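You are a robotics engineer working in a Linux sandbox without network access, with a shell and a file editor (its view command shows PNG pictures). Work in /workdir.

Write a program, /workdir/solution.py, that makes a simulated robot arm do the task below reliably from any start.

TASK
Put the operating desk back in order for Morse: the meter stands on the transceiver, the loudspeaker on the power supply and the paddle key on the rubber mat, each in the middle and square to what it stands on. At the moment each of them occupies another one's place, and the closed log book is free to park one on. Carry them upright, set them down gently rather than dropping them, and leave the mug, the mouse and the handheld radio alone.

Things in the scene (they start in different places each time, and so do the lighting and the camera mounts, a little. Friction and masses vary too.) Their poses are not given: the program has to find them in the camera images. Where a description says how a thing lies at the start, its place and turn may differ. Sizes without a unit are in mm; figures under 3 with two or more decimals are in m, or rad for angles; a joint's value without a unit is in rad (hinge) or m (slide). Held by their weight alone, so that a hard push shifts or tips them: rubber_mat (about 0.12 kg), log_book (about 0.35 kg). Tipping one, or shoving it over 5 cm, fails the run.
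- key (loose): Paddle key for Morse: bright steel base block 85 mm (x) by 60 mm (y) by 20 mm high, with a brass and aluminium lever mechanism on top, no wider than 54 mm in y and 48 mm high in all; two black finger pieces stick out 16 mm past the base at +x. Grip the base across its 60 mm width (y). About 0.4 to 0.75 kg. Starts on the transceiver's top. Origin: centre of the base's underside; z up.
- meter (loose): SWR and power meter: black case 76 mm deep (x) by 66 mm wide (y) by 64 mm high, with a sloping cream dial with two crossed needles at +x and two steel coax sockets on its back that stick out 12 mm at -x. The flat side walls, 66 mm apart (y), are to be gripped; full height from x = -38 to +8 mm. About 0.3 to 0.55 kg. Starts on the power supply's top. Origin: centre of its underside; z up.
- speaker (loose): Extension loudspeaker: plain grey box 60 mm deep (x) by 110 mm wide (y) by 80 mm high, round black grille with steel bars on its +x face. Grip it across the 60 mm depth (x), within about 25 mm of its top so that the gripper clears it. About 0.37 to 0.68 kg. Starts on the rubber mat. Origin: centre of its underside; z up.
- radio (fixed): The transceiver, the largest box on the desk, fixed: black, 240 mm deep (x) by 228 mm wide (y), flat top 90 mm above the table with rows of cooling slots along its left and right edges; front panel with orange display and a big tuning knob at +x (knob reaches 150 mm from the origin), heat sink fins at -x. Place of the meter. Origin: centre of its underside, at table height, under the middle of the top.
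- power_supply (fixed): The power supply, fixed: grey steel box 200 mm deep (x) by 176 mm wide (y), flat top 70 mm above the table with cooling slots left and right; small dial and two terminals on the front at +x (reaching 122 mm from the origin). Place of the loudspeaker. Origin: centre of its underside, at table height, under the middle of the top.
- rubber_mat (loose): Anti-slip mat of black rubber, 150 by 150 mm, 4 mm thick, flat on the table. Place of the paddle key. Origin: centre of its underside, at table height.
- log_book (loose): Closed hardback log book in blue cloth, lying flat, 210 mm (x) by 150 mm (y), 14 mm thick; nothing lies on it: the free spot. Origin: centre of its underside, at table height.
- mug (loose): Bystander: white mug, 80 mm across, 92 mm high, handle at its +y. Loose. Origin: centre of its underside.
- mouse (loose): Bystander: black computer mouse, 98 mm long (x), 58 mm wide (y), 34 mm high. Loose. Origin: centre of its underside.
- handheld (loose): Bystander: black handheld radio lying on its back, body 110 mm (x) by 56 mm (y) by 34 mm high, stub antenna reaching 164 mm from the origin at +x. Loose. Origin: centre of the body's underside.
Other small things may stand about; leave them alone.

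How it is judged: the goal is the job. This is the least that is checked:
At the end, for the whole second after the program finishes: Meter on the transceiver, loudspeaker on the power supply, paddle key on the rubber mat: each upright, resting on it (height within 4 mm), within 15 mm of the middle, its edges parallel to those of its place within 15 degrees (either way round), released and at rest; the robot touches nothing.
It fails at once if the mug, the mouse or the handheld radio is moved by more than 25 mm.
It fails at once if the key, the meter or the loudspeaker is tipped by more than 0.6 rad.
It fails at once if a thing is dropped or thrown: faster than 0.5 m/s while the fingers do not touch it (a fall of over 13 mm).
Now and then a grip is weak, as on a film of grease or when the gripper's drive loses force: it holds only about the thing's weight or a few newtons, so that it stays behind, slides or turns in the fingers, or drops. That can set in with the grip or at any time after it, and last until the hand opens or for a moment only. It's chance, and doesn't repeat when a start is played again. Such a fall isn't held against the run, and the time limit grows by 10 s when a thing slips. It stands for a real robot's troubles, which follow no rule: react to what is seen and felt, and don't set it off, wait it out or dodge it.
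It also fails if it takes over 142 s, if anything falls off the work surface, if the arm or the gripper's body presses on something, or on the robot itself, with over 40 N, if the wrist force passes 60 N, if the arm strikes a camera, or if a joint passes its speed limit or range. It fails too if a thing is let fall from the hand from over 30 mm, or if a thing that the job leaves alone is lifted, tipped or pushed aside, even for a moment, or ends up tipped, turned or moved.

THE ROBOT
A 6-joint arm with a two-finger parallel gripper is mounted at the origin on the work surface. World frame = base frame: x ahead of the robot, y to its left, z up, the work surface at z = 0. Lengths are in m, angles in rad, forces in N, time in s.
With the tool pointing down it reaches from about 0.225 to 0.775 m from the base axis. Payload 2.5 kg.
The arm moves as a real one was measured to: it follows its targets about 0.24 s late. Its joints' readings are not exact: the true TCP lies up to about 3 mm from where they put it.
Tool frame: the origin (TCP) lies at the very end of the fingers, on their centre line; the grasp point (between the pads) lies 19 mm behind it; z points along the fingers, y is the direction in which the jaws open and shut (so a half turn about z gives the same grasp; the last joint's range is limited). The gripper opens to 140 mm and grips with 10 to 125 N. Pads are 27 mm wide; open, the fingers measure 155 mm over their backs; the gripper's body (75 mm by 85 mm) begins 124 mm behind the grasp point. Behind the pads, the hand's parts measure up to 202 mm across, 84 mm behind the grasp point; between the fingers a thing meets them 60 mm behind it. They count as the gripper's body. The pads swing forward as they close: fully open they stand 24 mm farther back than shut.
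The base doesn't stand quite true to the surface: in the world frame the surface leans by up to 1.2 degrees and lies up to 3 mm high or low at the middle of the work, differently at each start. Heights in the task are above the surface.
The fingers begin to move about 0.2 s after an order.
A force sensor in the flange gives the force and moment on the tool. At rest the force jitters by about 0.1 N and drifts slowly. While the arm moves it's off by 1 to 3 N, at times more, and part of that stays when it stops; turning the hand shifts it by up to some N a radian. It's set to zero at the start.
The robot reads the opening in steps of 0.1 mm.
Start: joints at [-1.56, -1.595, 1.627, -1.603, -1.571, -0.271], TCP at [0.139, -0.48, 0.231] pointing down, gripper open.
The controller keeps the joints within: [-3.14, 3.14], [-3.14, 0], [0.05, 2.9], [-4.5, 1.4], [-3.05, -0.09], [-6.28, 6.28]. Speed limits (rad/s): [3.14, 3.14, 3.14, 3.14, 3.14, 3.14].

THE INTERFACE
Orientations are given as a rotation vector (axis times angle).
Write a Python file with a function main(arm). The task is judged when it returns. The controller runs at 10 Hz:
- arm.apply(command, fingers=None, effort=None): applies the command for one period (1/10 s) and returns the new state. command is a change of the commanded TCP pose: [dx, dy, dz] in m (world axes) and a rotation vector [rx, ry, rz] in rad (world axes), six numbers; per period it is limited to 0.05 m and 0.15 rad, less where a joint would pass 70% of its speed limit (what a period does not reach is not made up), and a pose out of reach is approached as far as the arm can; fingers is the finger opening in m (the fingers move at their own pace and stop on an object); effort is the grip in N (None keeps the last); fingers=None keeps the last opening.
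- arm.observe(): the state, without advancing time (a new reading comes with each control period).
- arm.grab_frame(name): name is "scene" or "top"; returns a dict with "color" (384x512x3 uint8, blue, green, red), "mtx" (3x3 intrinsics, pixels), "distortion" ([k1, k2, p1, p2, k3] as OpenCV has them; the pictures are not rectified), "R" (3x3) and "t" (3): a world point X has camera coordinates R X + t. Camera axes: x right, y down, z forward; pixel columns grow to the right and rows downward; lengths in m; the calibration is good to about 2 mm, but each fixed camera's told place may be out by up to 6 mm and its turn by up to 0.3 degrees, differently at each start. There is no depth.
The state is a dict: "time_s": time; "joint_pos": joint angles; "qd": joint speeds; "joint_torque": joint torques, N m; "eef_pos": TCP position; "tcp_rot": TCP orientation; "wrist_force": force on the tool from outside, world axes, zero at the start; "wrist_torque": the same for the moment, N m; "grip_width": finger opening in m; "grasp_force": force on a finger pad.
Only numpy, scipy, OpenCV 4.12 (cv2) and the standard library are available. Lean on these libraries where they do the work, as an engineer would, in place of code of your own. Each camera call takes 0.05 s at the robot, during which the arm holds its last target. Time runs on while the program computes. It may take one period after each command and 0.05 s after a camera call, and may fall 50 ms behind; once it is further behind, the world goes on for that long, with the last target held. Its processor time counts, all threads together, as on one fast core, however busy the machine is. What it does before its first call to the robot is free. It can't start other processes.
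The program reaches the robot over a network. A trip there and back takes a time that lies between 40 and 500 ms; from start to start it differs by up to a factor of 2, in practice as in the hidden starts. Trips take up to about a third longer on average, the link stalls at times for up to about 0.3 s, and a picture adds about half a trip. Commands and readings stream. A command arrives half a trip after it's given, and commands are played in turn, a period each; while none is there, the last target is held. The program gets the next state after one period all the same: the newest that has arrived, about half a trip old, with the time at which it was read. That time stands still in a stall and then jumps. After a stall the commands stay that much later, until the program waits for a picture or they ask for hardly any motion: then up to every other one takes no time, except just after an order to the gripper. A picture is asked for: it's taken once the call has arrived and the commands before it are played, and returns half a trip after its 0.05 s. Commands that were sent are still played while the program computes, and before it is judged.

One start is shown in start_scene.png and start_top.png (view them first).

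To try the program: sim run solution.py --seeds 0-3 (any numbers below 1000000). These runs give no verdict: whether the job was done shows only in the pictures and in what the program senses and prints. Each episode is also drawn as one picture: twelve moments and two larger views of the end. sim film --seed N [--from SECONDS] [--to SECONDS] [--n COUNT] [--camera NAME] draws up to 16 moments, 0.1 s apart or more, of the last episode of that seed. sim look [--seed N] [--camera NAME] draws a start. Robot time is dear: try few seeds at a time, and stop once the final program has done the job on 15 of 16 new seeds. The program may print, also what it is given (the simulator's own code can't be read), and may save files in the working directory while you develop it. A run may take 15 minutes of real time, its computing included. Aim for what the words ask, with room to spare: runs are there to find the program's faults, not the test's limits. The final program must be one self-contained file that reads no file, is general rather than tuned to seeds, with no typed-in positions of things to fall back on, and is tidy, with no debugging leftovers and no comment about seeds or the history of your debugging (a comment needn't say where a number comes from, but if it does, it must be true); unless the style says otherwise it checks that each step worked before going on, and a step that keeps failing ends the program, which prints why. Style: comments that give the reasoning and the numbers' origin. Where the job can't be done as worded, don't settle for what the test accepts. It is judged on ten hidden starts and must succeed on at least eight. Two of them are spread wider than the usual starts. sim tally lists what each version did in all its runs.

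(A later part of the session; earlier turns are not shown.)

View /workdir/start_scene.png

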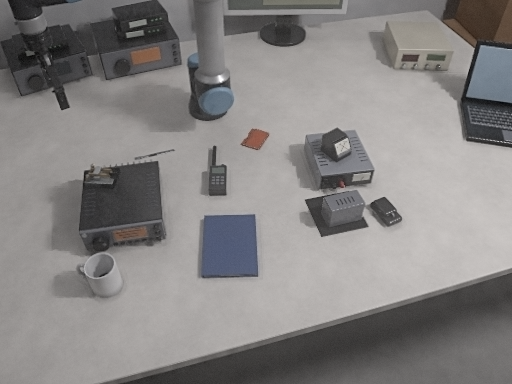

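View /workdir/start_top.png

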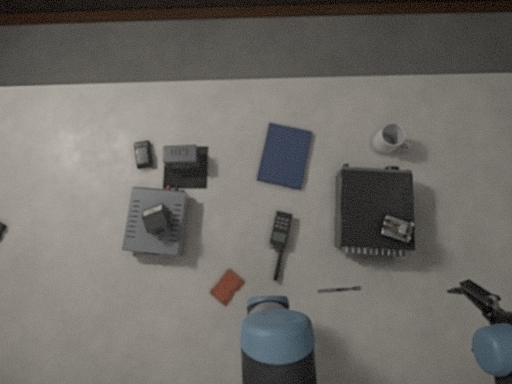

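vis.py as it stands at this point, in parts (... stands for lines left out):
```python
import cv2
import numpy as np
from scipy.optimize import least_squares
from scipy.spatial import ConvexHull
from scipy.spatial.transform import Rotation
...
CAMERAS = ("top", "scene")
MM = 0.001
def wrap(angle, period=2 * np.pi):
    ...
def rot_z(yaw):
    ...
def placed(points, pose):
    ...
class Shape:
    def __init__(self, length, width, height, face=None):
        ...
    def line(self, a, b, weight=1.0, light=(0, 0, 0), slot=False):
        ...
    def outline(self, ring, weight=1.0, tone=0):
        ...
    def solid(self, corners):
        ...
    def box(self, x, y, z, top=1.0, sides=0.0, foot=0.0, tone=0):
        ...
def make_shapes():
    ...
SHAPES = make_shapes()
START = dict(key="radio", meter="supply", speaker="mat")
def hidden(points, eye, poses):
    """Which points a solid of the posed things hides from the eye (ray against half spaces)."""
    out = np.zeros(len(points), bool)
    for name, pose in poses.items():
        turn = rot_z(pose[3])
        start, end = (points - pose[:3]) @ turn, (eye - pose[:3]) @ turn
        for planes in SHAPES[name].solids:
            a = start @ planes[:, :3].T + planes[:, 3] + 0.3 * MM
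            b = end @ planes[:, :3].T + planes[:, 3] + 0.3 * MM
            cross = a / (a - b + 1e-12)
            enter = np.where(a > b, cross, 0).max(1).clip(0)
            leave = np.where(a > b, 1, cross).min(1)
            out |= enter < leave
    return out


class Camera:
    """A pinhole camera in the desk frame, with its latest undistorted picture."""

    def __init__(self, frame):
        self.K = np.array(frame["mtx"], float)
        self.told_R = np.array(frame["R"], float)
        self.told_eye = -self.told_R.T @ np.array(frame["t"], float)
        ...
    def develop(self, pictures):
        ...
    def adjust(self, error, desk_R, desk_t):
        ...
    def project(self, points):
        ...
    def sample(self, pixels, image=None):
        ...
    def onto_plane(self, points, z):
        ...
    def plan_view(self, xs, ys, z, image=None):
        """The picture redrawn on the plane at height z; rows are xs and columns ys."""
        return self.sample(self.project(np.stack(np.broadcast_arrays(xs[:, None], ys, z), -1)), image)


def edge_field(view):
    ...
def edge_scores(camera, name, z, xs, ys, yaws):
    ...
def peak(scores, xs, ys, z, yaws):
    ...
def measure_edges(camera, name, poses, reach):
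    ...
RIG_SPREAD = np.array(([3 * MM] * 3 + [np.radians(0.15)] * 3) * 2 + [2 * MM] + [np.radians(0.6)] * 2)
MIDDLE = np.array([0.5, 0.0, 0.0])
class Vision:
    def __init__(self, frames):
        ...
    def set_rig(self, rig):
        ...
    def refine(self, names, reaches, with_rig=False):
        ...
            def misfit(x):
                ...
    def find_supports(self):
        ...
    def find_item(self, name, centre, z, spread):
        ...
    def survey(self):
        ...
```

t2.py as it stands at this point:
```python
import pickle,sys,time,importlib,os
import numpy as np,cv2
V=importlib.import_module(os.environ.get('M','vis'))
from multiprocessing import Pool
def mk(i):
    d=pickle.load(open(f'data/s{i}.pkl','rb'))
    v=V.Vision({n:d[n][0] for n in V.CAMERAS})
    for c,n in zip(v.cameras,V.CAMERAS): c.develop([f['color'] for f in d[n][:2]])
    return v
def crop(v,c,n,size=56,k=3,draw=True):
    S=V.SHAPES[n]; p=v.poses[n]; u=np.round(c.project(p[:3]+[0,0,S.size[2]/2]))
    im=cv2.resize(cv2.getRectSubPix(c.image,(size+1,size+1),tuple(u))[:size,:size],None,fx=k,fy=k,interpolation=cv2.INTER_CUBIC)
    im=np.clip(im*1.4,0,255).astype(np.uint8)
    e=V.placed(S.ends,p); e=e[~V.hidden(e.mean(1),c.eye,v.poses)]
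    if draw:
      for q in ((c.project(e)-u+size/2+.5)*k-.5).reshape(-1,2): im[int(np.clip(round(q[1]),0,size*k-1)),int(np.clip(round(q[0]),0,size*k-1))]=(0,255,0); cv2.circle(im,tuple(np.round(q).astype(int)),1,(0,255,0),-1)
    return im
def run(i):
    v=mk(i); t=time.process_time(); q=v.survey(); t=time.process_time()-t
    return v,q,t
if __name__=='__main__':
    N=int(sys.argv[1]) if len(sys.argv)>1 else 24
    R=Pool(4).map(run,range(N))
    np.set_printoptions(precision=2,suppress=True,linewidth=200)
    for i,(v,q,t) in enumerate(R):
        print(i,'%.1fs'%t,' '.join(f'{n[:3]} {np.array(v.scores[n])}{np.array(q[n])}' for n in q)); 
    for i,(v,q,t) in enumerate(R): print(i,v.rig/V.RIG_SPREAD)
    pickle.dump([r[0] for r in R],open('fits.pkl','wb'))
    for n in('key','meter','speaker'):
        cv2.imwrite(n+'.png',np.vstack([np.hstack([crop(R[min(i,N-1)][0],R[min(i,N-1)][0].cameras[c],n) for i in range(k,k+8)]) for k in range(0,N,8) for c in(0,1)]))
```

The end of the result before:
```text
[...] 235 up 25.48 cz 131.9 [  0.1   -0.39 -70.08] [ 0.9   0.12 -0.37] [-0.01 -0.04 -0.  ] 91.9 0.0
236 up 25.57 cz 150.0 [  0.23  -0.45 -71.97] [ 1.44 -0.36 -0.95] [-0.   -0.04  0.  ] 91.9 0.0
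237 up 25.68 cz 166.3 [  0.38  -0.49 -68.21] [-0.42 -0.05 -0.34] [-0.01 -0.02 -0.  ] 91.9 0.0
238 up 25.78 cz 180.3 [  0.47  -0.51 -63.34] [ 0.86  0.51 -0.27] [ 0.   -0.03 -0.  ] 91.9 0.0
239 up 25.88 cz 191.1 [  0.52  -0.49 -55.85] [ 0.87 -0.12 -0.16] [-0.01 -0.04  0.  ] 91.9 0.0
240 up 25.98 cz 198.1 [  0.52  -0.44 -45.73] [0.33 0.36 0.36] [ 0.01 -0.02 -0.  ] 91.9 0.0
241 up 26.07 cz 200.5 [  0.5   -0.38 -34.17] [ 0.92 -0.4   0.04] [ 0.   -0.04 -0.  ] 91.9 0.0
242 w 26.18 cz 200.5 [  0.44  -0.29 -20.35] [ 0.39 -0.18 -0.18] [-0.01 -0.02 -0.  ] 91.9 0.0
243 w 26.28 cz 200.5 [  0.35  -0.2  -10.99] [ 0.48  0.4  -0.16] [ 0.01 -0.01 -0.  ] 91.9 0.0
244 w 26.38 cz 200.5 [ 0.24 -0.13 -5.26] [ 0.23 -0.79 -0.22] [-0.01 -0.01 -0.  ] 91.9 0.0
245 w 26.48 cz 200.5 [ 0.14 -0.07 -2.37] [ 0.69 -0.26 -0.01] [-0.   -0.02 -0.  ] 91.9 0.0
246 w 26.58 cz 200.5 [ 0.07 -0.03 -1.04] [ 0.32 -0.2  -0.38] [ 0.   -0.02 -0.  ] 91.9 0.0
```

```bash
cd /workdir; cat > solution.py <<'E'
"""Put the Morse desk in order: meter on the transceiver, loudspeaker on the power supply, key on the mat.

Each thing stands on another's place, so the key, which is the hardest to tip, is parked on the log book first.
Poses come from fitting edge models to both cameras. Every carry is checked by grip width, weight and
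touch-down, and by a fresh look afterwards; the next move is always chosen from what that look shows.

Poses are (x, y, z, yaw) in the desk frame, whose z = 0 is the (slightly leaning) work surface.
"""
import cv2
import numpy as np
from scipy.spatial import ConvexHull
from scipy.spatial.transform import Rotation

MM = 0.001
CAMERAS = ("top", "scene")
START = dict(key="radio", meter="supply", speaker="mat")
GOAL = dict(meter="radio", speaker="supply", key="mat")
SUPPORTS = ("book", "radio", "supply", "mat")


class Stuck(Exception):
    """The job can't go on; the message says why."""


def wrap(angle, period=2 * np.pi):
    return (angle + period / 2) % period - period / 2


def rot_z(yaw):
    c, s = np.cos(yaw), np.sin(yaw)
    return np.array([[c, -s, 0], [s, c, 0], [0, 0, 1]])


def placed(points, pose):
    """Points of a thing's own frame, in the desk frame."""
    return points @ rot_z(pose[3]).T + pose[:3]


# ---------------------------------------------------------------- models of the things

class Shape:
    """Short pieces of visible edge, and convex solids that hide them. Given in mm, kept in m."""

    def __init__(self, length, width, height, face=None):
        self.size = np.array([length, width, height]) * MM
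        self.face = (face or height) * MM  # height of the face that shows best from above
        self.solids = []
        self.ends, self.light = np.empty((0, 2, 3)), np.empty((0, 3))
        self.weight, self.slot = np.empty(0), np.empty(0, bool)

    def line(self, a, b, weight=1.0, light=(0, 0, 0), slot=False):
        """`light` points to the lighter side if that is known; a slot is a thin dark line, not a step."""
        pieces = max(1, round(np.linalg.norm(np.subtract(b, a)) / 22))  # 22 mm is about 7 pixels
        cuts = np.linspace(a, b, pieces + 1) * MM
        self.ends = np.concatenate([self.ends, np.stack([cuts[:-1], cuts[1:]], 1)])
        self.light = np.concatenate([self.light, [light] * pieces])
        self.weight = np.append(self.weight, [weight] * pieces)
        self.slot = np.append(self.slot, [slot] * pieces)

    def outline(self, ring, weight=1.0, tone=0):
        """`tone` is 1 if the inside is always the lighter side, -1 if always the darker."""
        ring = np.array(ring, float)
        for a, b in zip(ring, np.roll(ring, 1, 0)):
            inward = ring.mean(0) - (a + b) / 2
            self.line(a, b, weight, tone * inward / np.linalg.norm(inward))
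        return self

    def solid(self, corners):
        self.solids.append(np.unique(ConvexHull(np.array(corners) * MM).equations.round(6), axis=0))
        return self

    def box(self, x, y, z, sides=0.0, foot=0.0, tone=0):
        """A box's top outline; `sides` and `foot` weigh its upright and its bottom edges."""
        plan = [(x[0], y[0]), (x[1], y[0]), (x[1], y[1]), (x[0], y[1])]
        low, high = ([(*p, h) for p in plan] for h in z)
        self.outline(high, tone=tone)
        if foot:
            self.outline(low, foot)
        if sides:
            for a, b in zip(low, high):
                self.line(a, b, sides)
        return self.solid(low + high)


def make_shapes():
    """Main sizes are the task's. Slots, dial, the key's cap and the meter's slope were measured in pictures."""
    radio = Shape(240, 228, 90).box((-120, 120), (-114, 114), (0, 90), tone=-1)
    mat = Shape(150, 150, 4).box((-75, 75), (-75, 75), (0, 4), tone=-1)
    book = Shape(210, 150, 14).box((-105, 105), (-75, 75), (0, 14))

    # The supply can be as light as the desk, so its slots matter as much as its outline.
    supply = Shape(200, 176, 70).box((-100, 100), (-88, 88), (0, 70))
    for x in range(-56, 57, 16):
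        for side in (-1, 1):
            supply.line((x, side * 55, 70.5), (x, side * 77, 70.5), slot=True)

    # The key's polished sides mirror what it stands on, so its foot hardly shows.
    key = Shape(85, 60, 48, face=20).box((-42.5, 42.5), (-30, 30), (0, 20), foot=0.3)
    key.box((-15, 3), (-15, 15), (20, 46), tone=1)

    # The loudspeaker's edges show about 1 mm inside its stated size.
    speaker = Shape(60, 110, 80).box((-29, 29), (-53.5, 53.5), (2, 80), sides=0.7, foot=0.7)
    for y in range(-24, 25, 12):
        speaker.line((-14, y, 80), (14, y, 80), 0.5, slot=True)

    meter = Shape(76, 66, 64)
    profile = [(-38, 0), (38, 0), (38, 12), (8, 64), (-38, 64)]
    left, right = ([(x, y, z) for x, z in profile] for y in (33, -33))
    meter.solid(left + right).outline(left).outline(right)
    for a, b, weight in zip(left, right, (1, 1, 0.3, 0.3, 1)):  # the dial outshines the slope's own edges
        meter.line(a, b, weight)
    meter.outline([(13, -28, 57.5), (13, 28, 57.5), (32.5, 28, 27), (32.5, -28, 27)], tone=1)
    return dict(radio=radio, supply=supply, mat=mat, book=book, key=key, speaker=speaker, meter=meter)


SHAPES = make_shapes()


def hidden(points, eye, poses):
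    """Which points the posed things hide from the eye: each sight line is clipped by each solid's planes."""
    out = np.zeros(len(points), bool)
    for name, pose in poses.items():
        turn = rot_z(pose[3])
        start, end = (points - pose[:3]) @ turn, (eye - pose[:3]) @ turn
        for planes in SHAPES[name].solids:
            depth = planes[:, 3] + 0.3 * MM  # shrunk, so that a solid doesn't hide its own near edges
            a, b = start @ planes[:, :3].T + depth, end @ planes[:, :3].T + depth
            cross = a / (a - b + 1e-12)
            out |= np.where(a > b, cross, 0).max(1).clip(0) < np.where(a > b, 1, cross).min(1)
    return out


def outside(name, pose, x, y):
    """How far points lie outside a thing's footprint, along its nearer axis; negative inside."""
    c, s = np.cos(pose[3]), np.sin(pose[3])
    dx, dy = x - pose[0], y - pose[1]
    length, width, _ = SHAPES[name].size
    return np.maximum(abs(c * dx + s * dy) - length / 2, abs(c * dy - s * dx) - width / 2)


# ---------------------------------------------------------------- vision

class Camera:
    """A pinhole camera in the desk frame, with its latest undistorted picture."""

    def __init__(self, frame):
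        self.K = np.array(frame["mtx"], float)
        self.told_R = np.array(frame["R"], float)
        self.told_eye = -self.told_R.T @ np.array(frame["t"], float)
        self.R, self.eye = self.told_R, self.told_eye
        self.maps = cv2.initUndistortRectifyMap(self.K, np.array(frame["distortion"], float), None, self.K,
                                                frame["color"].shape[1::-1], cv2.CV_32FC1)
        self.image = self.linear = None

    def develop(self, picture):
        self.image = cv2.remap(picture.astype(np.float32), *self.maps, cv2.INTER_CUBIC).clip(0)
        self.linear = (self.image / 255) ** 2.2  # blur shifts edges to the dark side unless gamma is undone

    def adjust(self, error, desk_R, desk_t):
        self.R = Rotation.from_rotvec(error[3:]).as_matrix() @ self.told_R @ desk_R
        self.eye = (self.told_eye + error[:3] - desk_t) @ desk_R

    def project(self, points):
        p = (points - self.eye) @ (self.K @ self.R).T
        return p[..., :2] / p[..., 2:]

    def onto_plane(self, points, z):
        return self.eye + (points - self.eye) * ((z - self.eye[2]) / (points[..., 2:] - self.eye[2]))

    def plan_view(self, xs, ys, z):
        """The picture redrawn on the plane at height z; rows are xs and columns ys."""
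        return sample(self.image, self.project(np.stack(np.broadcast_arrays(xs[:, None], ys, z), -1)))


def sample(image, pixels):
    return cv2.remap(image, pixels.astype(np.float32), None, cv2.INTER_LINEAR, borderMode=cv2.BORDER_REPLICATE)


def edge_field(view):
    """Edge directions as doubled angles: either contrast counts alike, and clutter averages to nothing."""
    smooth = cv2.GaussianBlur(view, (0, 0), 0.8)
    level = cv2.GaussianBlur(view.mean(2), (0, 0), 2) + 20
    slope = (cv2.Sobel(smooth, -1, 0, 1) + 1j * cv2.Sobel(smooth, -1, 1, 0)) / (8 * level[..., None])
    doubled = (slope * slope).mean(2)
    doubled /= abs(doubled) + 0.04 ** 2  # saturates above 4 % a cell, which is clear of the noise
    return np.dstack([doubled.real, doubled.imag]).astype(np.float32)


def edge_scores(camera, name, xs, ys, z, yaws):
    """The share of a thing's edges that the picture shows, for each (yaw, x, y) of a grid."""
    shape, step = SHAPES[name], xs[1] - xs[0]
    centre, plane = np.array([xs.mean(), ys.mean(), z]), z + shape.face
    along = np.linspace(0.1, 0.9, 6)[:, None]
    drawings = []
    for yaw in yaws:
        pose = np.append(centre, yaw)
        ends = placed(shape.ends, pose)
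        seen = ~hidden(ends.mean(1), camera.eye, {name: pose})
        ends = (camera.onto_plane(ends[seen], plane) - centre)[..., :2] / step
        run = ends[:, 1] - ends[:, 0]
        normal = np.exp(2j * np.arctan2(run[:, 0], -run[:, 1]))
        weight = shape.weight[seen] * np.linalg.norm(run, axis=1)
        cells = np.round(ends[:, :1] + along * run[:, None]).astype(int)
        drawings.append((cells, normal * weight / weight.sum() / len(along)))
    pad = max(abs(cells).max() for cells, _ in drawings)
    field = edge_field(camera.plan_view(*(v[0] + step * np.arange(-pad, len(v) + pad) for v in (xs, ys)), plane))
    scores = []
    for cells, normal in drawings:
        template = np.zeros((2 * pad + 1, 2 * pad + 1), np.complex64)
        np.add.at(template, (cells[..., 0] + pad, cells[..., 1] + pad), normal[:, None])
        scores.append(cv2.matchTemplate(field, np.dstack([template.real, template.imag]), cv2.TM_CCORR))
    return np.array(scores)


def grid(centre, spread):
    offsets = np.arange(-spread, spread + 1e-6, 3 * MM)  # about a pixel
    return centre[0] + offsets, centre[1] + offsets


def peak(scores, xs, ys, z, yaws):
    k, i, j = np.unravel_index(scores.argmax(), scores.shape)
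    return float(scores[k, i, j]), np.array([xs[i], ys[j], z, yaws[k]])


def measure_edges(camera, name, poses, reach):
    """Search `reach` pixels to either side of each visible piece of a thing's edges.

    Returns the pieces' middles, their normals in the picture, where along these they were found, and weights.
    """
    shape, pose = SHAPES[name], poses[name]
    ends = placed(shape.ends, pose)
    probes = ends[:, 0] + np.array([0.15, 0.85])[:, None, None] * (ends[:, 1] - ends[:, 0])
    seen = ~hidden(probes.reshape(-1, 3), camera.eye, poses).reshape(2, -1).any(0)
    middle, pixels = camera.project(ends.mean(1)), camera.project(ends)
    run = pixels[:, 1] - pixels[:, 0]
    length = np.linalg.norm(run, axis=1) + 1e-9
    normal = run[:, ::-1] * [1, -1] / length[:, None]

    # Brightness across each piece in half pixels, averaged along the piece.
    offsets = np.arange(-2 * reach - 3, 2 * reach + 4) / 2
    spots = (middle[:, None, None] + np.linspace(-0.4, 0.4, 6)[:, None, None] * run[:, None, None]
             + offsets[:, None] * normal[:, None, None])
    profile = sample(camera.linear, spots.reshape(-1, len(offsets), 2)).reshape(*spots.shape[:3], 3).mean(1)
    slope = profile[:, 3:-1] - profile[:, 1:-3]
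    valley = (profile[:, 4:] + profile[:, :-4] - 2 * profile[:, 2:-2]).mean(2).clip(0)
    strength = np.where(shape.slot[:, None], valley, np.sqrt((slope ** 2).mean(2)))
    lighter = camera.project(placed(shape.ends.mean(1) + MM * shape.light, pose)) - middle
    strength[slope.sum(2) * (lighter * normal).sum(1)[:, None] < -1e-6] = 0

    # Of the clear peaks the nearest wins, so that a stronger neighbour doesn't draw the piece away.
    before, here, after, offsets = strength[:, :-2], strength[:, 1:-1], strength[:, 2:], offsets[3:-3]
    contrast = here / (profile[:, 3:-3].mean(2) + 0.02)
    merit = np.where((here >= before) & (here > after), contrast ** 2 / (contrast ** 2 + 0.12 ** 2), 0)
    best = np.arange(len(ends)), (merit * np.exp(-(offsets / reach) ** 2)).argmax(1)
    vertex = (0.25 * (after - before) / (2 * here - before - after).clip(1e-6)).clip(-0.25, 0.25)
    found = (middle * normal).sum(1) + offsets[best[1]] + vertex[best]
    weight = merit[best] * shape.weight * (length / 7).clip(0, 1)
    return shape.ends.mean(1)[seen], normal[seen], found[seen], weight[seen]


# Standard deviations, about half the task's bounds: place and turn of each camera, height and lean of the desk.
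RIG_SPREAD = np.array(([3 * MM] * 3 + [np.radians(0.15)] * 3) * 2 + [2 * MM] + [np.radians(0.6)] * 2)
MIDDLE = np.array([0.5, 0.0, 0.0])  # of the reach; the desk's height is reckoned here
MIN_SCORE = 0.33


class Vision:
    """Keeps the poses of the things, what each loose one stands on, and the desk's pose in the world."""

    def __init__(self, frames):
        self.cameras = [Camera(frame) for frame in frames]
        self.poses, self.stands_on = {}, {}
        self.set_rig(np.zeros(len(RIG_SPREAD)))
        self.develop(frames)

    def develop(self, frames):
        for camera, frame in zip(self.cameras, frames):
            camera.develop(frame["color"])

    def set_rig(self, rig):
        self.rig = rig
        self.desk_R = Rotation.from_rotvec([rig[13], rig[14], 0]).as_matrix()
        self.desk_t = MIDDLE + [0, 0, rig[12]] - self.desk_R @ MIDDLE
        for camera, error in zip(self.cameras, (rig[:6], rig[6:12])):
            camera.adjust(error, self.desk_R, self.desk_t)

    def refine(self, names, reach, with_rig=False, guesses=None):
        """One robust Gauss-Newton step on x, y and yaw of the named things, and on the rig if asked."""
        free = [0, 1, 3]
        edges = [(camera, name, *measure_edges(camera, name, poses, reach))
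                 for camera, poses in zip(self.cameras, guesses or [self.poses] * 2) for name in names]
        weight = np.concatenate([edge[-1] for edge in edges])
        start = np.concatenate([self.poses[name][free] for name in names] + [self.rig] * with_rig)
        # The rig is held to its told values; the poses only loosely (20 mm, 0.3 rad) to where they were.
        stiffness = np.concatenate([np.tile([50, 50, 3], len(names))] + [1 / RIG_SPREAD] * with_rig)
        anchor = np.concatenate([np.zeros(3 * len(names))] + [-self.rig] * with_rig)

        def adopt(x):
            for k, name in enumerate(names):
                self.poses[name][free] = x[3 * k:3 * k + 3]
            if with_rig:
                self.set_rig(x[3 * len(names):])
            return np.concatenate([(camera.project(placed(points, self.poses[name])) * normal).sum(1) - found
                                   for camera, name, points, normal, found, _ in edges])

        error = adopt(start)
        jacobian = np.transpose([(adopt(start + 1e-5 * e) - error) / 1e-5 for e in np.eye(len(start))])
        move = np.zeros(len(start))
        for scale in (8, 4, 2, 1, 0.6, 0.6, 0.6):  # Cauchy weights, narrowing to an edge's scatter in pixels
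            w = np.sqrt(weight / (1 + ((error + jacobian @ move) / scale) ** 2)) / 0.6
            move = np.linalg.lstsq(np.vstack([jacobian * w[:, None], np.diag(stiffness)]),
                                   np.concatenate([-error * w, stiffness * anchor]), rcond=None)[0]
        adopt(start + move)

    def find_supports(self):
        """Search the whole reach in the top view by edges and colour, the plainest thing first."""
        top, step = self.cameras[0], 4 * MM
        xs, ys = np.arange(0.1, 0.8, step), np.arange(-0.72, 0.72, step)
        radius = np.hypot(xs[:, None], ys)
        free = (radius > 0.25) & (radius < 0.8)
        for name in SUPPORTS:
            shape = SHAPES[name]
            view = top.plan_view(xs, ys, shape.face)
            grey = view.mean(2) / np.median(view.mean(2))  # the median is the bare desk
            blue = (view[..., 0] - view[..., 2]) / (view[..., 0] + view[..., 2] + 1) > 0.12
            tone = dict(book=blue, radio=(grey < 0.65) & ~blue, supply=0.3 * ((grey > 0.45) & ~blue),
                        mat=0.5 * (grey < 0.45))[name]
            tone = cv2.blur(tone.astype(np.float32), (int(shape.size[1] / step),) * 2)
            # The boxes face the operator, away from the robot, and the mat is square.
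            yaws = np.radians(np.arange(-45, 135 if name == "book" else 45, 4))
            edges = edge_scores(top, name, xs, ys, 0, yaws)
            score, self.poses[name] = peak((edges + tone) * (edges > 0.2) * free, xs, ys, 0, yaws)
            if score < 0.45:
                raise Stuck(f"the {name} can't be found")
            free &= outside(name, self.poses[name], xs[:, None], ys) > 0.06

    def register_cameras(self):
        """Until the rig is fitted the two views disagree by some pixels, so match the scene view on its own."""
        guesses = {}
        for name in SUPPORTS:
            xs, ys = grid(self.poses[name], 0.024)
            yaws = self.poses[name][3] + np.radians([-2, 0, 2])
            guesses[name] = peak(edge_scores(self.cameras[1], name, xs, ys, 0, yaws), xs, ys, 0, yaws)[1]
        self.refine(SUPPORTS, 3, with_rig=True, guesses=[self.poses, guesses])
        for reach in (3, 2):
            self.refine(SUPPORTS, reach, with_rig=True)

    def level(self, support):
        return SHAPES[support].size[2] if support else 0.0

    def match(self, name, centre, spread, yaws):
        """The best upright pose near `centre`, on whatever lies there: (score, pose, support or None)."""
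        xs, ys = grid(centre, spread)
        areas = {s: outside(s, self.poses[s], xs[:, None], ys) < 0 for s in SUPPORTS}
        areas[None] = ~np.any(list(areas.values()), 0)
        results = []
        for support, area in areas.items():
            for other, pose in self.poses.items():
                if other in GOAL and other != name:
                    area &= outside(other, pose, xs[:, None], ys) > 0.02
            if area.any():
                z = self.level(support)
                scores = np.mean([edge_scores(camera, name, xs, ys, z, yaws) for camera in self.cameras], 0)
                results.append((*peak(scores * area, xs, ys, z, yaws), support))
        return max(results, key=lambda result: result[0], default=(0, None, None))

    def locate(self, name, centre, spread, yaw=None):
        """Find a loose thing near `centre`, at about the given yaw or at any; False if it isn't there."""
        yaws = np.radians(np.arange(0, 360, 6)) if yaw is None else yaw + np.radians(np.arange(-12, 13, 4))
        score, pose, support = self.match(name, centre, spread, yaws)
        self.score = score
        if score < MIN_SCORE:
            return False
        self.poses[name], self.stands_on[name] = pose, support
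        for _ in range(3):
            self.refine([name], 2)
        return True

    def survey(self):
        self.find_supports()
        self.register_cameras()
        for name, support in START.items():
            if not self.locate(name, self.poses[support], SHAPES[support].size[0] / 2 - 0.01):
                raise Stuck(f"the {name} can't be found on the {support}")
        for _ in range(2):
            self.refine(list(self.poses), 2, with_rig=True)


# ---------------------------------------------------------------- arm

class Hand:
    """Steers the tool, square to the desk, through poses of the desk frame."""

    def __init__(self, arm, desk_R, desk_t):
        self.arm, self.desk_R, self.desk_t = arm, desk_R, desk_t
        self.state = arm.apply(np.zeros(6))
        self.pose = np.zeros(4)
        self.adopt_reading()

    def reading(self):
        turn = self.desk_R.T @ Rotation.from_rotvec(self.state["tcp_rot"]).as_matrix()
        yaw = self.pose[3] + wrap(np.arctan2(turn[1, 0], turn[0, 0]) - self.pose[3])
        return np.append((self.state["eef_pos"] - self.desk_t) @ self.desk_R, yaw)

    def adopt_reading(self):
        self.pose, self.turn = self.reading(), Rotation.from_rotvec(self.state["tcp_rot"])

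    @property
    def lift_force(self):
        return self.state["wrist_force"][2]

    def tick(self, pose=None, **fingers):
        pose = self.pose if pose is None else np.array(pose)
        turn = Rotation.from_matrix(self.desk_R @ rot_z(pose[3]) @ np.diag([1, -1, -1]))
        command = np.append(self.desk_R @ (pose - self.pose)[:3], (turn * self.turn.inv()).as_rotvec())
        self.state, self.pose, self.turn = self.arm.apply(command, **fingers), pose, turn

    def readings(self, count):
        """The next fresh states at rest; a stalled link repeats the old one."""
        states = []
        while len(states) < count:
            before = self.state["time_s"]
            self.tick()
            if self.state["time_s"] > before:
                states.append(self.state)
        return states

    def rest_force(self):
        return np.mean([state["wrist_force"][2] for state in self.readings(3)])

    def move(self, *waypoints, speed=0.45, until=None):
        """Pass the waypoints on arcs about the base; returns False if `until` cuts the move short."""
        def polar(pose):
            return np.array([np.hypot(*pose[:2]), np.arctan2(pose[1], pose[0]), pose[2], pose[3]])

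        points = np.array([polar(pose) for pose in (self.pose, *waypoints)])
        legs, end = [], 0
        for a, b in zip(points, points[1:]):
            radius, swing, rise, yaw = b - a
            length = np.linalg.norm([radius, swing * (a[0] + b[0]) / 2, rise])
            if length < 0.1 * MM and abs(yaw) < 0.002:
                continue
            # A half cosine peaks at pi/2 times its mean speed. Turns stay under 1.4 rad/s (the controller
            # allows 1.5), the last joint under 2 rad/s (2.2) and acceleration under 1.2 m/s^2.
            time = max(np.pi / 2 * max(length / speed, abs(yaw) / 1.4, abs(swing) / 1.4, abs(yaw - swing) / 2),
                       np.pi * np.sqrt(length / 2.4))
            ticks = int(np.ceil(10 * time))
            begin = max(0, end - min(3, ticks // 3))  # an overlap of 0.3 s rounds a corner by about 1 cm
            legs.append((begin, ticks, b - a))
            end = begin + ticks
        for k in range(1, end + 1):
            radius, angle, z, yaw = points[0] + sum(change * (1 - np.cos(np.pi * np.clip((k - begin) / ticks, 0, 1))) / 2
                                                    for begin, ticks, change in legs)
            self.tick([radius * np.cos(angle), radius * np.sin(angle), z, yaw])
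            if until and until():
                return False
        return True

    def settle(self, tolerance=1.5 * MM):
        """Wait until the arm is at its target, and make up for whatever the controller cut short."""
        target = self.pose
        for _ in range(3):
            for _ in range(16):  # 1.6 s covers the slowest link and the arm's lag
                error = self.reading() - target
                if np.linalg.norm(error[:3]) < tolerance and abs(error[3]) < 0.02:
                    return
                self.readings(1)
            self.adopt_reading()
            self.move(target, speed=0.1)
        raise Stuck(f"the arm doesn't reach {target.round(3)}")

    def at_height(self, z):
        return np.array([*self.pose[:2], z, self.pose[3]])

    def open(self, width):
        self.tick(fingers=width)
        for _ in range(25):
            if self.readings(1)[0]["grip_width"] > width - 5 * MM:
                return
        raise Stuck("the fingers don't open")

    def close(self, width, effort):
        """Close on a thing of this width and return the opening at which the fingers came to rest."""
        wide = self.state["grip_width"]
        # 60 mm/s instead of the fingers' own 200, so that an off-centre thing is nudged and not knocked.
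        for opening in np.arange(wide - 6 * MM, width - 6 * MM, -6 * MM):
            self.tick(fingers=opening, effort=effort)
        self.tick(fingers=width - 20 * MM)
        for _ in range(20):
            before = self.state["grip_width"]
            now = self.readings(1)[0]["grip_width"]
            if now < wide - 5 * MM and abs(now - before) < 0.3 * MM and (self.state["grasp_force"] > 1 or now < width - 15 * MM):
                break
        return self.state["grip_width"]

    def touch_down(self, floor, free_force, sag):
        """Creep down until the desk takes the load; returns the height at which it did, or None.

        Contact was measured at 10 N/mm, and the readings are late by an unknown time. So the target never
        leads the latest reading by more than 1.8 mm: about 20 N at most, however slow the link.
        """
        for _ in range(200):
            z = self.reading()[2] + sag
            excess = self.lift_force - free_force
            if excess > 2.5:
                z += excess / 10 * MM
                self.tick(self.at_height(z - 0.5 * MM))
                return z
            if z < floor:
                break
            self.tick(self.at_height(np.clip(z - 1.8 * MM, self.pose[2] - 0.6 * MM, self.pose[2])))
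        return None


# ---------------------------------------------------------------- the job

class Grip:
    """How a thing is held: the TCP in its frame, the hand's yaw in it, its width there and its least weight."""

    def __init__(self, point, yaw, width, least_weight):
        self.point, self.yaw, self.width, self.least_weight = np.array(point) * MM, yaw, width * MM, least_weight


GRIPS = dict(
    # At 60 mm the tips stand 3 mm behind the TCP: 6 mm off the support, with 14 mm of pad on the base.
    key=Grip((0, 0, 3), 0, 60, 3.9),
    # Near the centre of mass, which the sloping front puts behind the middle, and on full-height wall.
    meter=Grip((-6, 0, 16), 0, 66, 2.9),
    # The grasp point, 19 mm above the TCP, lies 24 mm under the top.
    speaker=Grip((0, 0, 37), np.pi / 2, 60, 3.6),
)
FINGER_ROOM = 32 * MM  # 16 mm a side, against up to 12 mm of camera error
EFFORT = 40
SET_EFFORT = 20
TRAVEL = 0.19  # the empty hand clears the tallest stack, the meter on the transceiver (154 mm)
TALLEST_BYSTANDER = 0.092  # the mug
CLEARANCE = 0.022
# From either of these the arm hides none of its reach ahead from the cameras: (x, y).
LOOKOUTS = np.array([[0.12, -0.46], [0.02, 0.46]])
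TIME_LIMIT = 142


class Job:
    def __init__(self, arm):
        self.arm = arm
        self.vision = Vision(self.frames())
        self.vision.survey()
        self.hand = Hand(arm, self.vision.desk_R, self.vision.desk_t)
        # Where the arm meets a point, less where the cameras see it; learnt from each set-down.
        self.offset, self.offset_cov = np.zeros(2), np.eye(2) * (4 * MM) ** 2

    def frames(self):
        return [self.arm.grab_frame(name) for name in CAMERAS]

    def say(self, text):
        print(f"{self.hand.state['time_s']:5.1f} s  {text}")

    def hand_pose(self, name, pose):
        grip = GRIPS[name]
        return np.append(placed(grip.point, pose) + [*self.offset, 0], pose[3] + grip.yaw)

    def learn_offset(self, row, value):
        """Kalman update with row . offset = value, good to 1.5 mm; a wild value means the thing slid."""
        variance = row @ self.offset_cov @ row + (1.5 * MM) ** 2
        surprise = value - row @ self.offset
        if surprise ** 2 < 9 * variance:
            gain = self.offset_cov @ row / variance
            self.offset = self.offset + gain * surprise
            self.offset_cov = self.offset_cov - np.outer(gain, row @ self.offset_cov)

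    def calibrate(self, name, before, pick, after, place):
        """The jaws centre a thing between them, and along the pads it stays where it was picked up."""
        def seen_from_hand(pose, hand):
            axes = rot_z(hand[3])[:2, :2].T
            return axes, axes @ (placed(GRIPS[name].point, pose) - hand[:3])[:2]

        (along0, _), gap0 = seen_from_hand(before, pick)
        (along1, across1), gap1 = seen_from_hand(after, place)
        self.learn_offset(across1, -gap1[1])
        self.learn_offset(along1 - along0, gap0[0] - gap1[0])

    def miss(self, name):
        """Distance from the middle of its place and turn against its edges."""
        pose, place = self.vision.poses[name], self.vision.poses[GOAL[name]]
        return np.linalg.norm((pose - place)[:2]), abs(wrap(pose[3] - place[3], np.pi))

    def is_done(self, name):
        distance, turn = self.miss(name)
        return self.vision.stands_on[name] == GOAL[name] and distance < 6 * MM and turn < np.radians(5)

    def next_move(self):
        """(thing, support), or None when all is in order."""
        on = self.vision.stands_on
        todo = [name for name in GOAL if not self.is_done(name)]
        todo.sort(key=lambda name: on[name] == GOAL[name])  # touching up comes last
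        for name in todo:
            if all(on[other] != GOAL[name] for other in GOAL if other != name):
                return name, GOAL[name]
        return (todo[-1], "book") if todo else None

    def target(self, name, support):
        pose, place = self.vision.poses[name], self.vision.poses[support]
        turn = wrap(place[3] - pose[3], np.pi)
        if support == "book":
            # Jaws along the book, where they have most room. A turn of over 90 degrees shows both parts of the offset.
            turn = wrap(place[3] + np.pi / 2 - GRIPS[name].yaw - pose[3], np.pi)
            turn -= np.copysign(np.pi, turn)
        return np.array([*place[:2], self.vision.level(support), pose[3] + turn])

    def carry_height(self, name, pick, place):
        """Height of the thing's underside: as low as clears everything near the way."""
        radius = np.linspace(np.hypot(*pick[:2]), np.hypot(*place[:2]), 60)
        angle = np.linspace(np.arctan2(pick[1], pick[0]), np.arctan2(place[1], place[0]), 60)
        tops = [TALLEST_BYSTANDER]
        for other in GOAL:
            pose = self.vision.poses[other]
            if other != name and outside(other, pose, radius * np.cos(angle), radius * np.sin(angle)).min() < 0.095:
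                tops.append(pose[2] + SHAPES[other].size[2])
        return max(tops) + CLEARANCE

    def pick_up(self, name, pick):
        """Returns the force on the empty hand and the thing's weight, or None if it stayed behind."""
        hand, grip = self.hand, GRIPS[name]
        hand.tick(fingers=grip.width + FINGER_ROOM)
        hand.move(hand.at_height(TRAVEL), [*pick[:2], TRAVEL, pick[3]])
        hand.settle(8 * MM)
        hand.move(pick, speed=0.2)
        hand.settle()
        empty = hand.rest_force()
        width = hand.close(grip.width, EFFORT)
        if abs(width - grip.width + 2 * MM) > 4 * MM:  # the pads give by about 2 mm
            self.say(f"the fingers closed to {width / MM:.0f} mm on the {name}")
            return None
        hand.move(hand.at_height(pick[2] + 10 * MM), speed=0.04)
        hand.settle(2.5 * MM)
        weight = empty - hand.rest_force()
        self.say(f"width {width / MM:.1f} weight {weight:.2f}")
        if weight < 0.6 * grip.least_weight:
            self.say(f"the {name} stayed behind")
            return None
        return empty, weight

    def transfer(self, name, support):
        """Carry a thing to a support, then look where it ended up."""
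        hand, grip = self.hand, GRIPS[name]
        before, goal = self.vision.poses[name].copy(), self.target(name, support)
        pick, place = self.hand_pose(name, before), self.hand_pose(name, goal)
        # Of the equal grasps take the nearest that keeps the last joint far from its ends.
        flip = min((k * np.pi for k in range(-6, 7) if max(abs(pick[3] + k * np.pi), abs(place[3] + k * np.pi)) < 3.6),
                   key=lambda turn: abs(pick[3] + turn - hand.pose[3]))
        pick[3] += flip
        place[3] += flip
        self.say(f"taking the {name} to the {support}")
        held = self.pick_up(name, pick)
        expected, set_down = before, False
        if held:
            empty, weight = held
            width = hand.state["grip_width"]

            def lost():
                return hand.state["grip_width"] < width - 12 * MM

            z = self.carry_height(name, pick, place) + grip.point[2]
            hand.move(hand.at_height(z), [*place[:2], z, place[3]], speed=0.35, until=lost)
            if not lost():
                hand.tick(effort=SET_EFFORT)
                hand.move(place + [0, 0, 8 * MM, 0], speed=0.12, until=lost)
            if not lost():
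                hand.settle()
                force = hand.rest_force()
                z = hand.touch_down(place[2] - 10 * MM, min(force, empty - weight + 1), hand.pose[2] - hand.reading()[2])
                self.say(f"touch {None if z is None else (z - place[2]) / MM} force {force - empty:.2f}")
                set_down = z is not None
                if not set_down and not lost():
                    raise Stuck(f"the {name} meets nothing where the {support} should be")
            expected = goal if set_down else np.append(hand.reading()[:3], 0)
            if not set_down:
                self.say(f"the {name} slipped from the fingers")
        hand.open(grip.width + FINGER_ROOM)
        self.look(name, expected)
        if set_down:
            self.calibrate(name, before, pick, self.vision.poses[name], place)
        after = self.vision.poses[name]
        self.say(f"the {name} is on the {self.vision.stands_on[name] or 'desk'}: {((after - goal)[:2] / MM).round(1)} mm "
                 f"{np.degrees(wrap(after[3] - goal[3], np.pi)):.1f} deg, offset {(self.offset / MM).round(1)} score {self.vision.score:.2f}")

    def look(self, name, expected):
        hand, vision = self.hand, self.vision
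        spot = LOOKOUTS[int(hand.pose[1] > 0)]
        hand.move(hand.at_height(TRAVEL), [*spot, TRAVEL, hand.pose[3]], speed=0.6)
        vision.develop(self.frames())
        if not (vision.locate(name, expected, 0.021, expected[3]) or vision.locate(name, expected, 0.15)):
            raise Stuck(f"the {name} isn't seen standing anywhere near where it was let go")

    def run(self):
        for _ in range(10):
            move = self.next_move()
            if move is None:
                return
            self.transfer(*move)
        raise Stuck("too many tries")


def main(arm):
    cv2.setNumThreads(1)
    try:
        Job(arm).run()
        print("The desk is in order.")
    except Stuck as reason:
        print(f"Stopped: {reason}.")
E
cat > devtail.py <<'E'


_main=main
def main(arm):
    import pickle,time,traceback
    L=dict(st=[],fr=[],vis=[])
    class A:
        def apply(s,c,**k):
            r=arm.apply(c,**k); L['st'].append(dict(r,cmd=np.array(c),k=k)); return r
        def observe(s): return arm.observe()
        def grab_frame(s,n):
            f=arm.grab_frame(n); L['fr'].append((n,len(L['st']),f)); return f
    try: _main(A())
    except Exception: traceback.print_exc(); print(traceback.format_exc())
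    f=L['fr'][0][2]; tag='%.5f'%abs(f['t'][0])
    print('log',tag)
    pickle.dump(L,open(f'/workdir/logs/{tag}.pkl','wb'))
E
mkdir -p logs; cat > go.sh <<'E'
cd /workdir; cat solution.py devtail.py > dev.py; sim run dev.py --seeds $1
E
cat > t2.py <<'E'
import pickle,sys,time,importlib,os
import numpy as np,cv2
import solution as V
cv2.setNumThreads(1)
from multiprocessing import Pool
def mk(i):
    d=pickle.load(open(f'data/s{i}.pkl','rb'))
    return V.Vision([d[n][0] for n in V.CAMERAS])
def crop(v,c,n,size=56,k=3,draw=True):
    S=V.SHAPES[n]; p=v.poses[n]; u=np.round(c.project(p[:3]+[0,0,S.size[2]/2]))
    im=cv2.resize(cv2.getRectSubPix(c.image,(size+1,size+1),tuple(u))[:size,:size],None,fx=k,fy=k,interpolation=cv2.INTER_CUBIC)
    im=np.clip(im*1.4,0,255).astype(np.uint8)
    e=V.placed(S.ends,p); e=e[~V.hidden(e.mean(1),c.eye,v.poses)]
    if draw:
      for q in ((c.project(e)-u+size/2+.5)*k-.5).reshape(-1,2): cv2.circle(im,tuple(np.round(q).astype(int)),1,(0,255,0),-1)
    return im
def qual(v,n):
    out=[]
    for c in v.cameras:
        p,nr,f,w=V.measure_edges(c,n,v.poses,2); r=(c.project(V.placed(p,v.poses[n]))*nr).sum(1)-f
        out.append((w*np.exp(-r*r)).sum()/max(w.sum(),1e-6))
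    return np.array(out)
def run(i):
    v=mk(i); t=time.process_time(); v.survey(); t=time.process_time()-t
    return v,t
if __name__=='__main__':
    N=int(sys.argv[1]) if len(sys.argv)>1 else 24
    R=Pool(4).map(run,range(N))
    np.set_printoptions(precision=2,suppress=True,linewidth=200)
    old=pickle.load(open('old.pkl','rb'))
    for i,(v,t) in enumerate(R):
        print(i,'%.1fs'%t,' '.join(f'{n[:3]} {qual(v,n)} {np.linalg.norm((v.poses[n]-old[i][n])[:2])*1e3:.1f}' for n in v.poses), abs(v.rig/V.RIG_SPREAD).max().round(1),list(v.stands_on.values())==['radio','supply','mat']); 
    pickle.dump([r[0] for r in R],open('fits.pkl','wb'))
E
python3 -c "
import pickle,vis
pickle.dump([v.poses for v in pickle.load(open('fits.pkl','rb'))],open('old.pkl','wb'))"
OMP_NUM_THREADS=1 python3 t2.py
```

```text
0 1.8s boo [0.65 0.71] 1.3 rad [0.88 0.81] 0.2 sup [0.54 0.93] 0.4 mat [0.94 0.73] 1.2 key [0.74 0.84] 0.3 met [0.65 0.79] 13.6 spe [0.83 0.61] 1.5 1.2 True
1 1.7s boo [0.67 0.94] 0.6 rad [0.66 0.98] 0.2 sup [0.85 0.84] 0.7 mat [0.96 0.94] 1.1 key [0.84 0.83] 0.0 met [0.82 0.84] 0.6 spe [0.82 0.85] 1.2 1.4 True
2 1.8s boo [0.76 0.9 ] 0.2 rad [0.86 0.92] 0.2 sup [0.84 0.91] 0.1 mat [0.96 0.93] 0.3 key [0.74 0.89] 0.3 met [0.77 0.84] 0.2 spe [0.87 0.75] 0.2 1.6 True
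3 1.7s boo [0.47 0.84] 3.5 rad [0.69 0.71] 1.7 sup [0.58 0.81] 8.0 mat [0.97 0.93] 2.9 key [0.85 0.68] 1.0 met [0.42 0.86] 8.8 spe [0.85 0.81] 1.2 1.2 True
4 1.6s boo [0.72 0.71] 0.5 rad [0.74 0.96] 0.1 sup [0.82 0.94] 0.0 mat [0.98 0.97] 0.3 key [0.9 0.9] 0.1 met [0.66 0.88] 0.1 spe [0.82 0.67] 0.7 1.1 True
5 1.6s boo [0.73 0.99] 0.2 rad [0.92 0.88] 0.7 sup [0.77 0.94] 0.3 mat [0.93 0.96] 0.3 key [0.8  0.81] 0.4 met [0.7  0.84] 0.2 spe [0.79 0.81] 0.5 1.7 True
6 2.0s boo [0.69 0.98] 0.4 rad [0.94 0.94] 0.3 sup [0.78 0.93] 0.1 mat [0.98 0.96] 0.3 key [0.86 0.95] 0.1 met [0.8  0.77] 0.4 spe [0.86 0.77] 0.8 1.3 True
7 1.7s boo [0.85 0.91] 0.5 rad [0.88 0.95] 0.6 sup [0.78 0.98] 0.5 mat [0.99 0.95] 0.4 key [0.84 0.84] 0.6 met [0.71 0.9 ] 0.6 spe [0.74 0.78] 0.4 1.4 True
8 1.9s boo [0.76 0.97] 0.2 rad [0.78 0.96] 0.2 sup [0.74 0.97] 0.2 mat [0.97 0.96] 0.3 key [0.85 0.89] 0.4 met [0.68 0.81] 0.1 spe [0.77 0.75] 0.4 1.1 True
9 1.9s boo [0.6  0.77] 0.9 rad [0.72 0.99] 0.3 sup [0.78 0.96] 0.3 mat [0.97 0.97] 0.2 key [0.8  0.91] 0.1 met [0.68 0.79] 0.5 spe [0.77 0.76] 1.1 1.2 True
10 1.7s boo [0.89 0.97] 0.6 rad [0.91 0.96] 0.5 sup [0.77 0.92] 0.7 mat [0.95 0.89] 0.4 key [0.79 0.84] 0.7 met [0.72 0.85] 0.4 spe [0.9  0.75] 0.5 1.1 True
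11 1.7s boo [0.85 0.96] 0.3 rad [0.74 0.97] 0.3 sup [0.77 0.9 ] 0.3 mat [0.98 0.94] 0.1 key [0.88 0.92] 0.2 met [0.72 0.93] 0.3 spe [0.85 0.84] 0.3 0.7 True
12 1.7s boo [0.5  0.96] 0.6 rad [0.61 0.98] 0.1 sup [0.82 0.86] 0.3 mat [0.98 0.93] 0.9 key [0.84 0.84] 0.2 met [0.77 0.9 ] 0.5 spe [0.82 0.92] 0.6 1.4 True
13 1.8s boo [0.87 0.95] 0.6 rad [0.76 0.98] 0.7 sup [0.7  0.92] 0.8 mat [0.97 0.97] 0.5 key [0.77 0.83] 0.3 met [0.67 0.88] 1.0 spe [0.77 0.84] 0.3 1.0 True
14 1.8s boo [0.86 0.78] 0.1 rad [0.91 0.97] 0.3 sup [0.77 0.88] 0.2 mat [0.96 0.88] 0.2 key [0.69 0.86] 0.1 met [0.73 0.87] 0.2 spe [0.84 0.81] 0.9 0.8 True
15 1.8s boo [0.66 0.92] 0.7 rad [0.8  0.96] 0.6 sup [0.81 0.79] 0.6 mat [0.97 0.97] 0.5 key [0.82 0.85] 0.5 met [0.72 0.83] 0.6 spe [0.82 0.9 ] 0.5 2.0 True
16 1.6s boo [0.54 0.88] 1.6 rad [0.86 0.99] 0.9 sup [0.77 0.92] 0.8 mat [0.97 0.96] 0.6 key [0.82 0.88] 0.9 met [0.68 0.92] 0.8 spe [0.87 0.75] 1.3 1.6 True
17 1.7s boo [0.72 0.61] 1.4 rad [0.96 0.92] 0.3 sup [0.82 0.93] 0.4 mat [0.95 0.92] 0.4 key [0.82 0.93] 0.3 met [0.76 0.93] 0.7 spe [0.81 0.81] 0.5 1.3 True
18 1.7s boo [0.56 0.95] 0.1 rad [0.84 0.95] 0.3 sup [0.8  0.88] 0.2 mat [0.96 0.99] 0.1 key [0.83 0.91] 0.3 met [0.63 0.82] 0.1 spe [0.8  0.78] 1.5 1.4 True
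19 1.6s boo [0.87 0.88] 0.3 rad [0.85 0.95] 0.2 sup [0.77 0.94] 0.2 mat [0.98 0.95] 0.4 key [0.82 0.89] 0.0 met [0.72 0.94] 0.1 spe [0.81 0.81] 1.4 0.9 True
20 1.5s boo [0.61 0.97] 0.1 rad [0.9  0.98] 0.3 sup [0.75 0.96] 0.1 mat [0.96 0.96] 0.2 key [0.85 0.95] 0.3 met [0.75 0.89] 0.3 spe [0.76 0.82] 0.4 1.3 True
21 1.7s boo [0.7  0.98] 0.6 rad [0.9  0.96] 0.3 sup [0.75 0.89] 0.6 mat [0.98 0.97] 0.3 key [0.71 0.95] 0.3 met [0.79 0.78] 0.7 spe [0.74 0.91] 0.9 1.4 True
22 1.8s boo [0.81 0.96] 0.2 rad [0.95 0.92] 0.2 sup [0.82 0.82] 0.1 mat [0.97 0.96] 0.2 key [0.9  0.87] 0.2 met [0.6  0.89] 0.3 spe [0.75 0.67] 5.9 0.6 True
23 1.7s boo [0.81 0.75] 0.2 rad [0.92 0.97] 0.3 sup [0.81 0.88] 0.7 mat [0.96 0.98] 0.4 key [0.83 0.92] 0.3 met [0.76 0.76] 0.8 spe [0.88 0.78] 0.5 1.4 True
```

```bash
cd /workdir; cat > t4.py <<'E'
from t2 import *
F=pickle.load(open('fits.pkl','rb'))
cv2.imwrite('a.png',np.vstack([np.hstack([crop(F[int(a.split(':')[0])],F[int(a.split(':')[0])].cameras[c],a.split(':')[1],100,4) for a in sys.argv[1:]]) for c in (0,1)]))
E
python3 t4.py 0:supply 0:mat 3:supply 22:speaker
```

View /workdir/a.png

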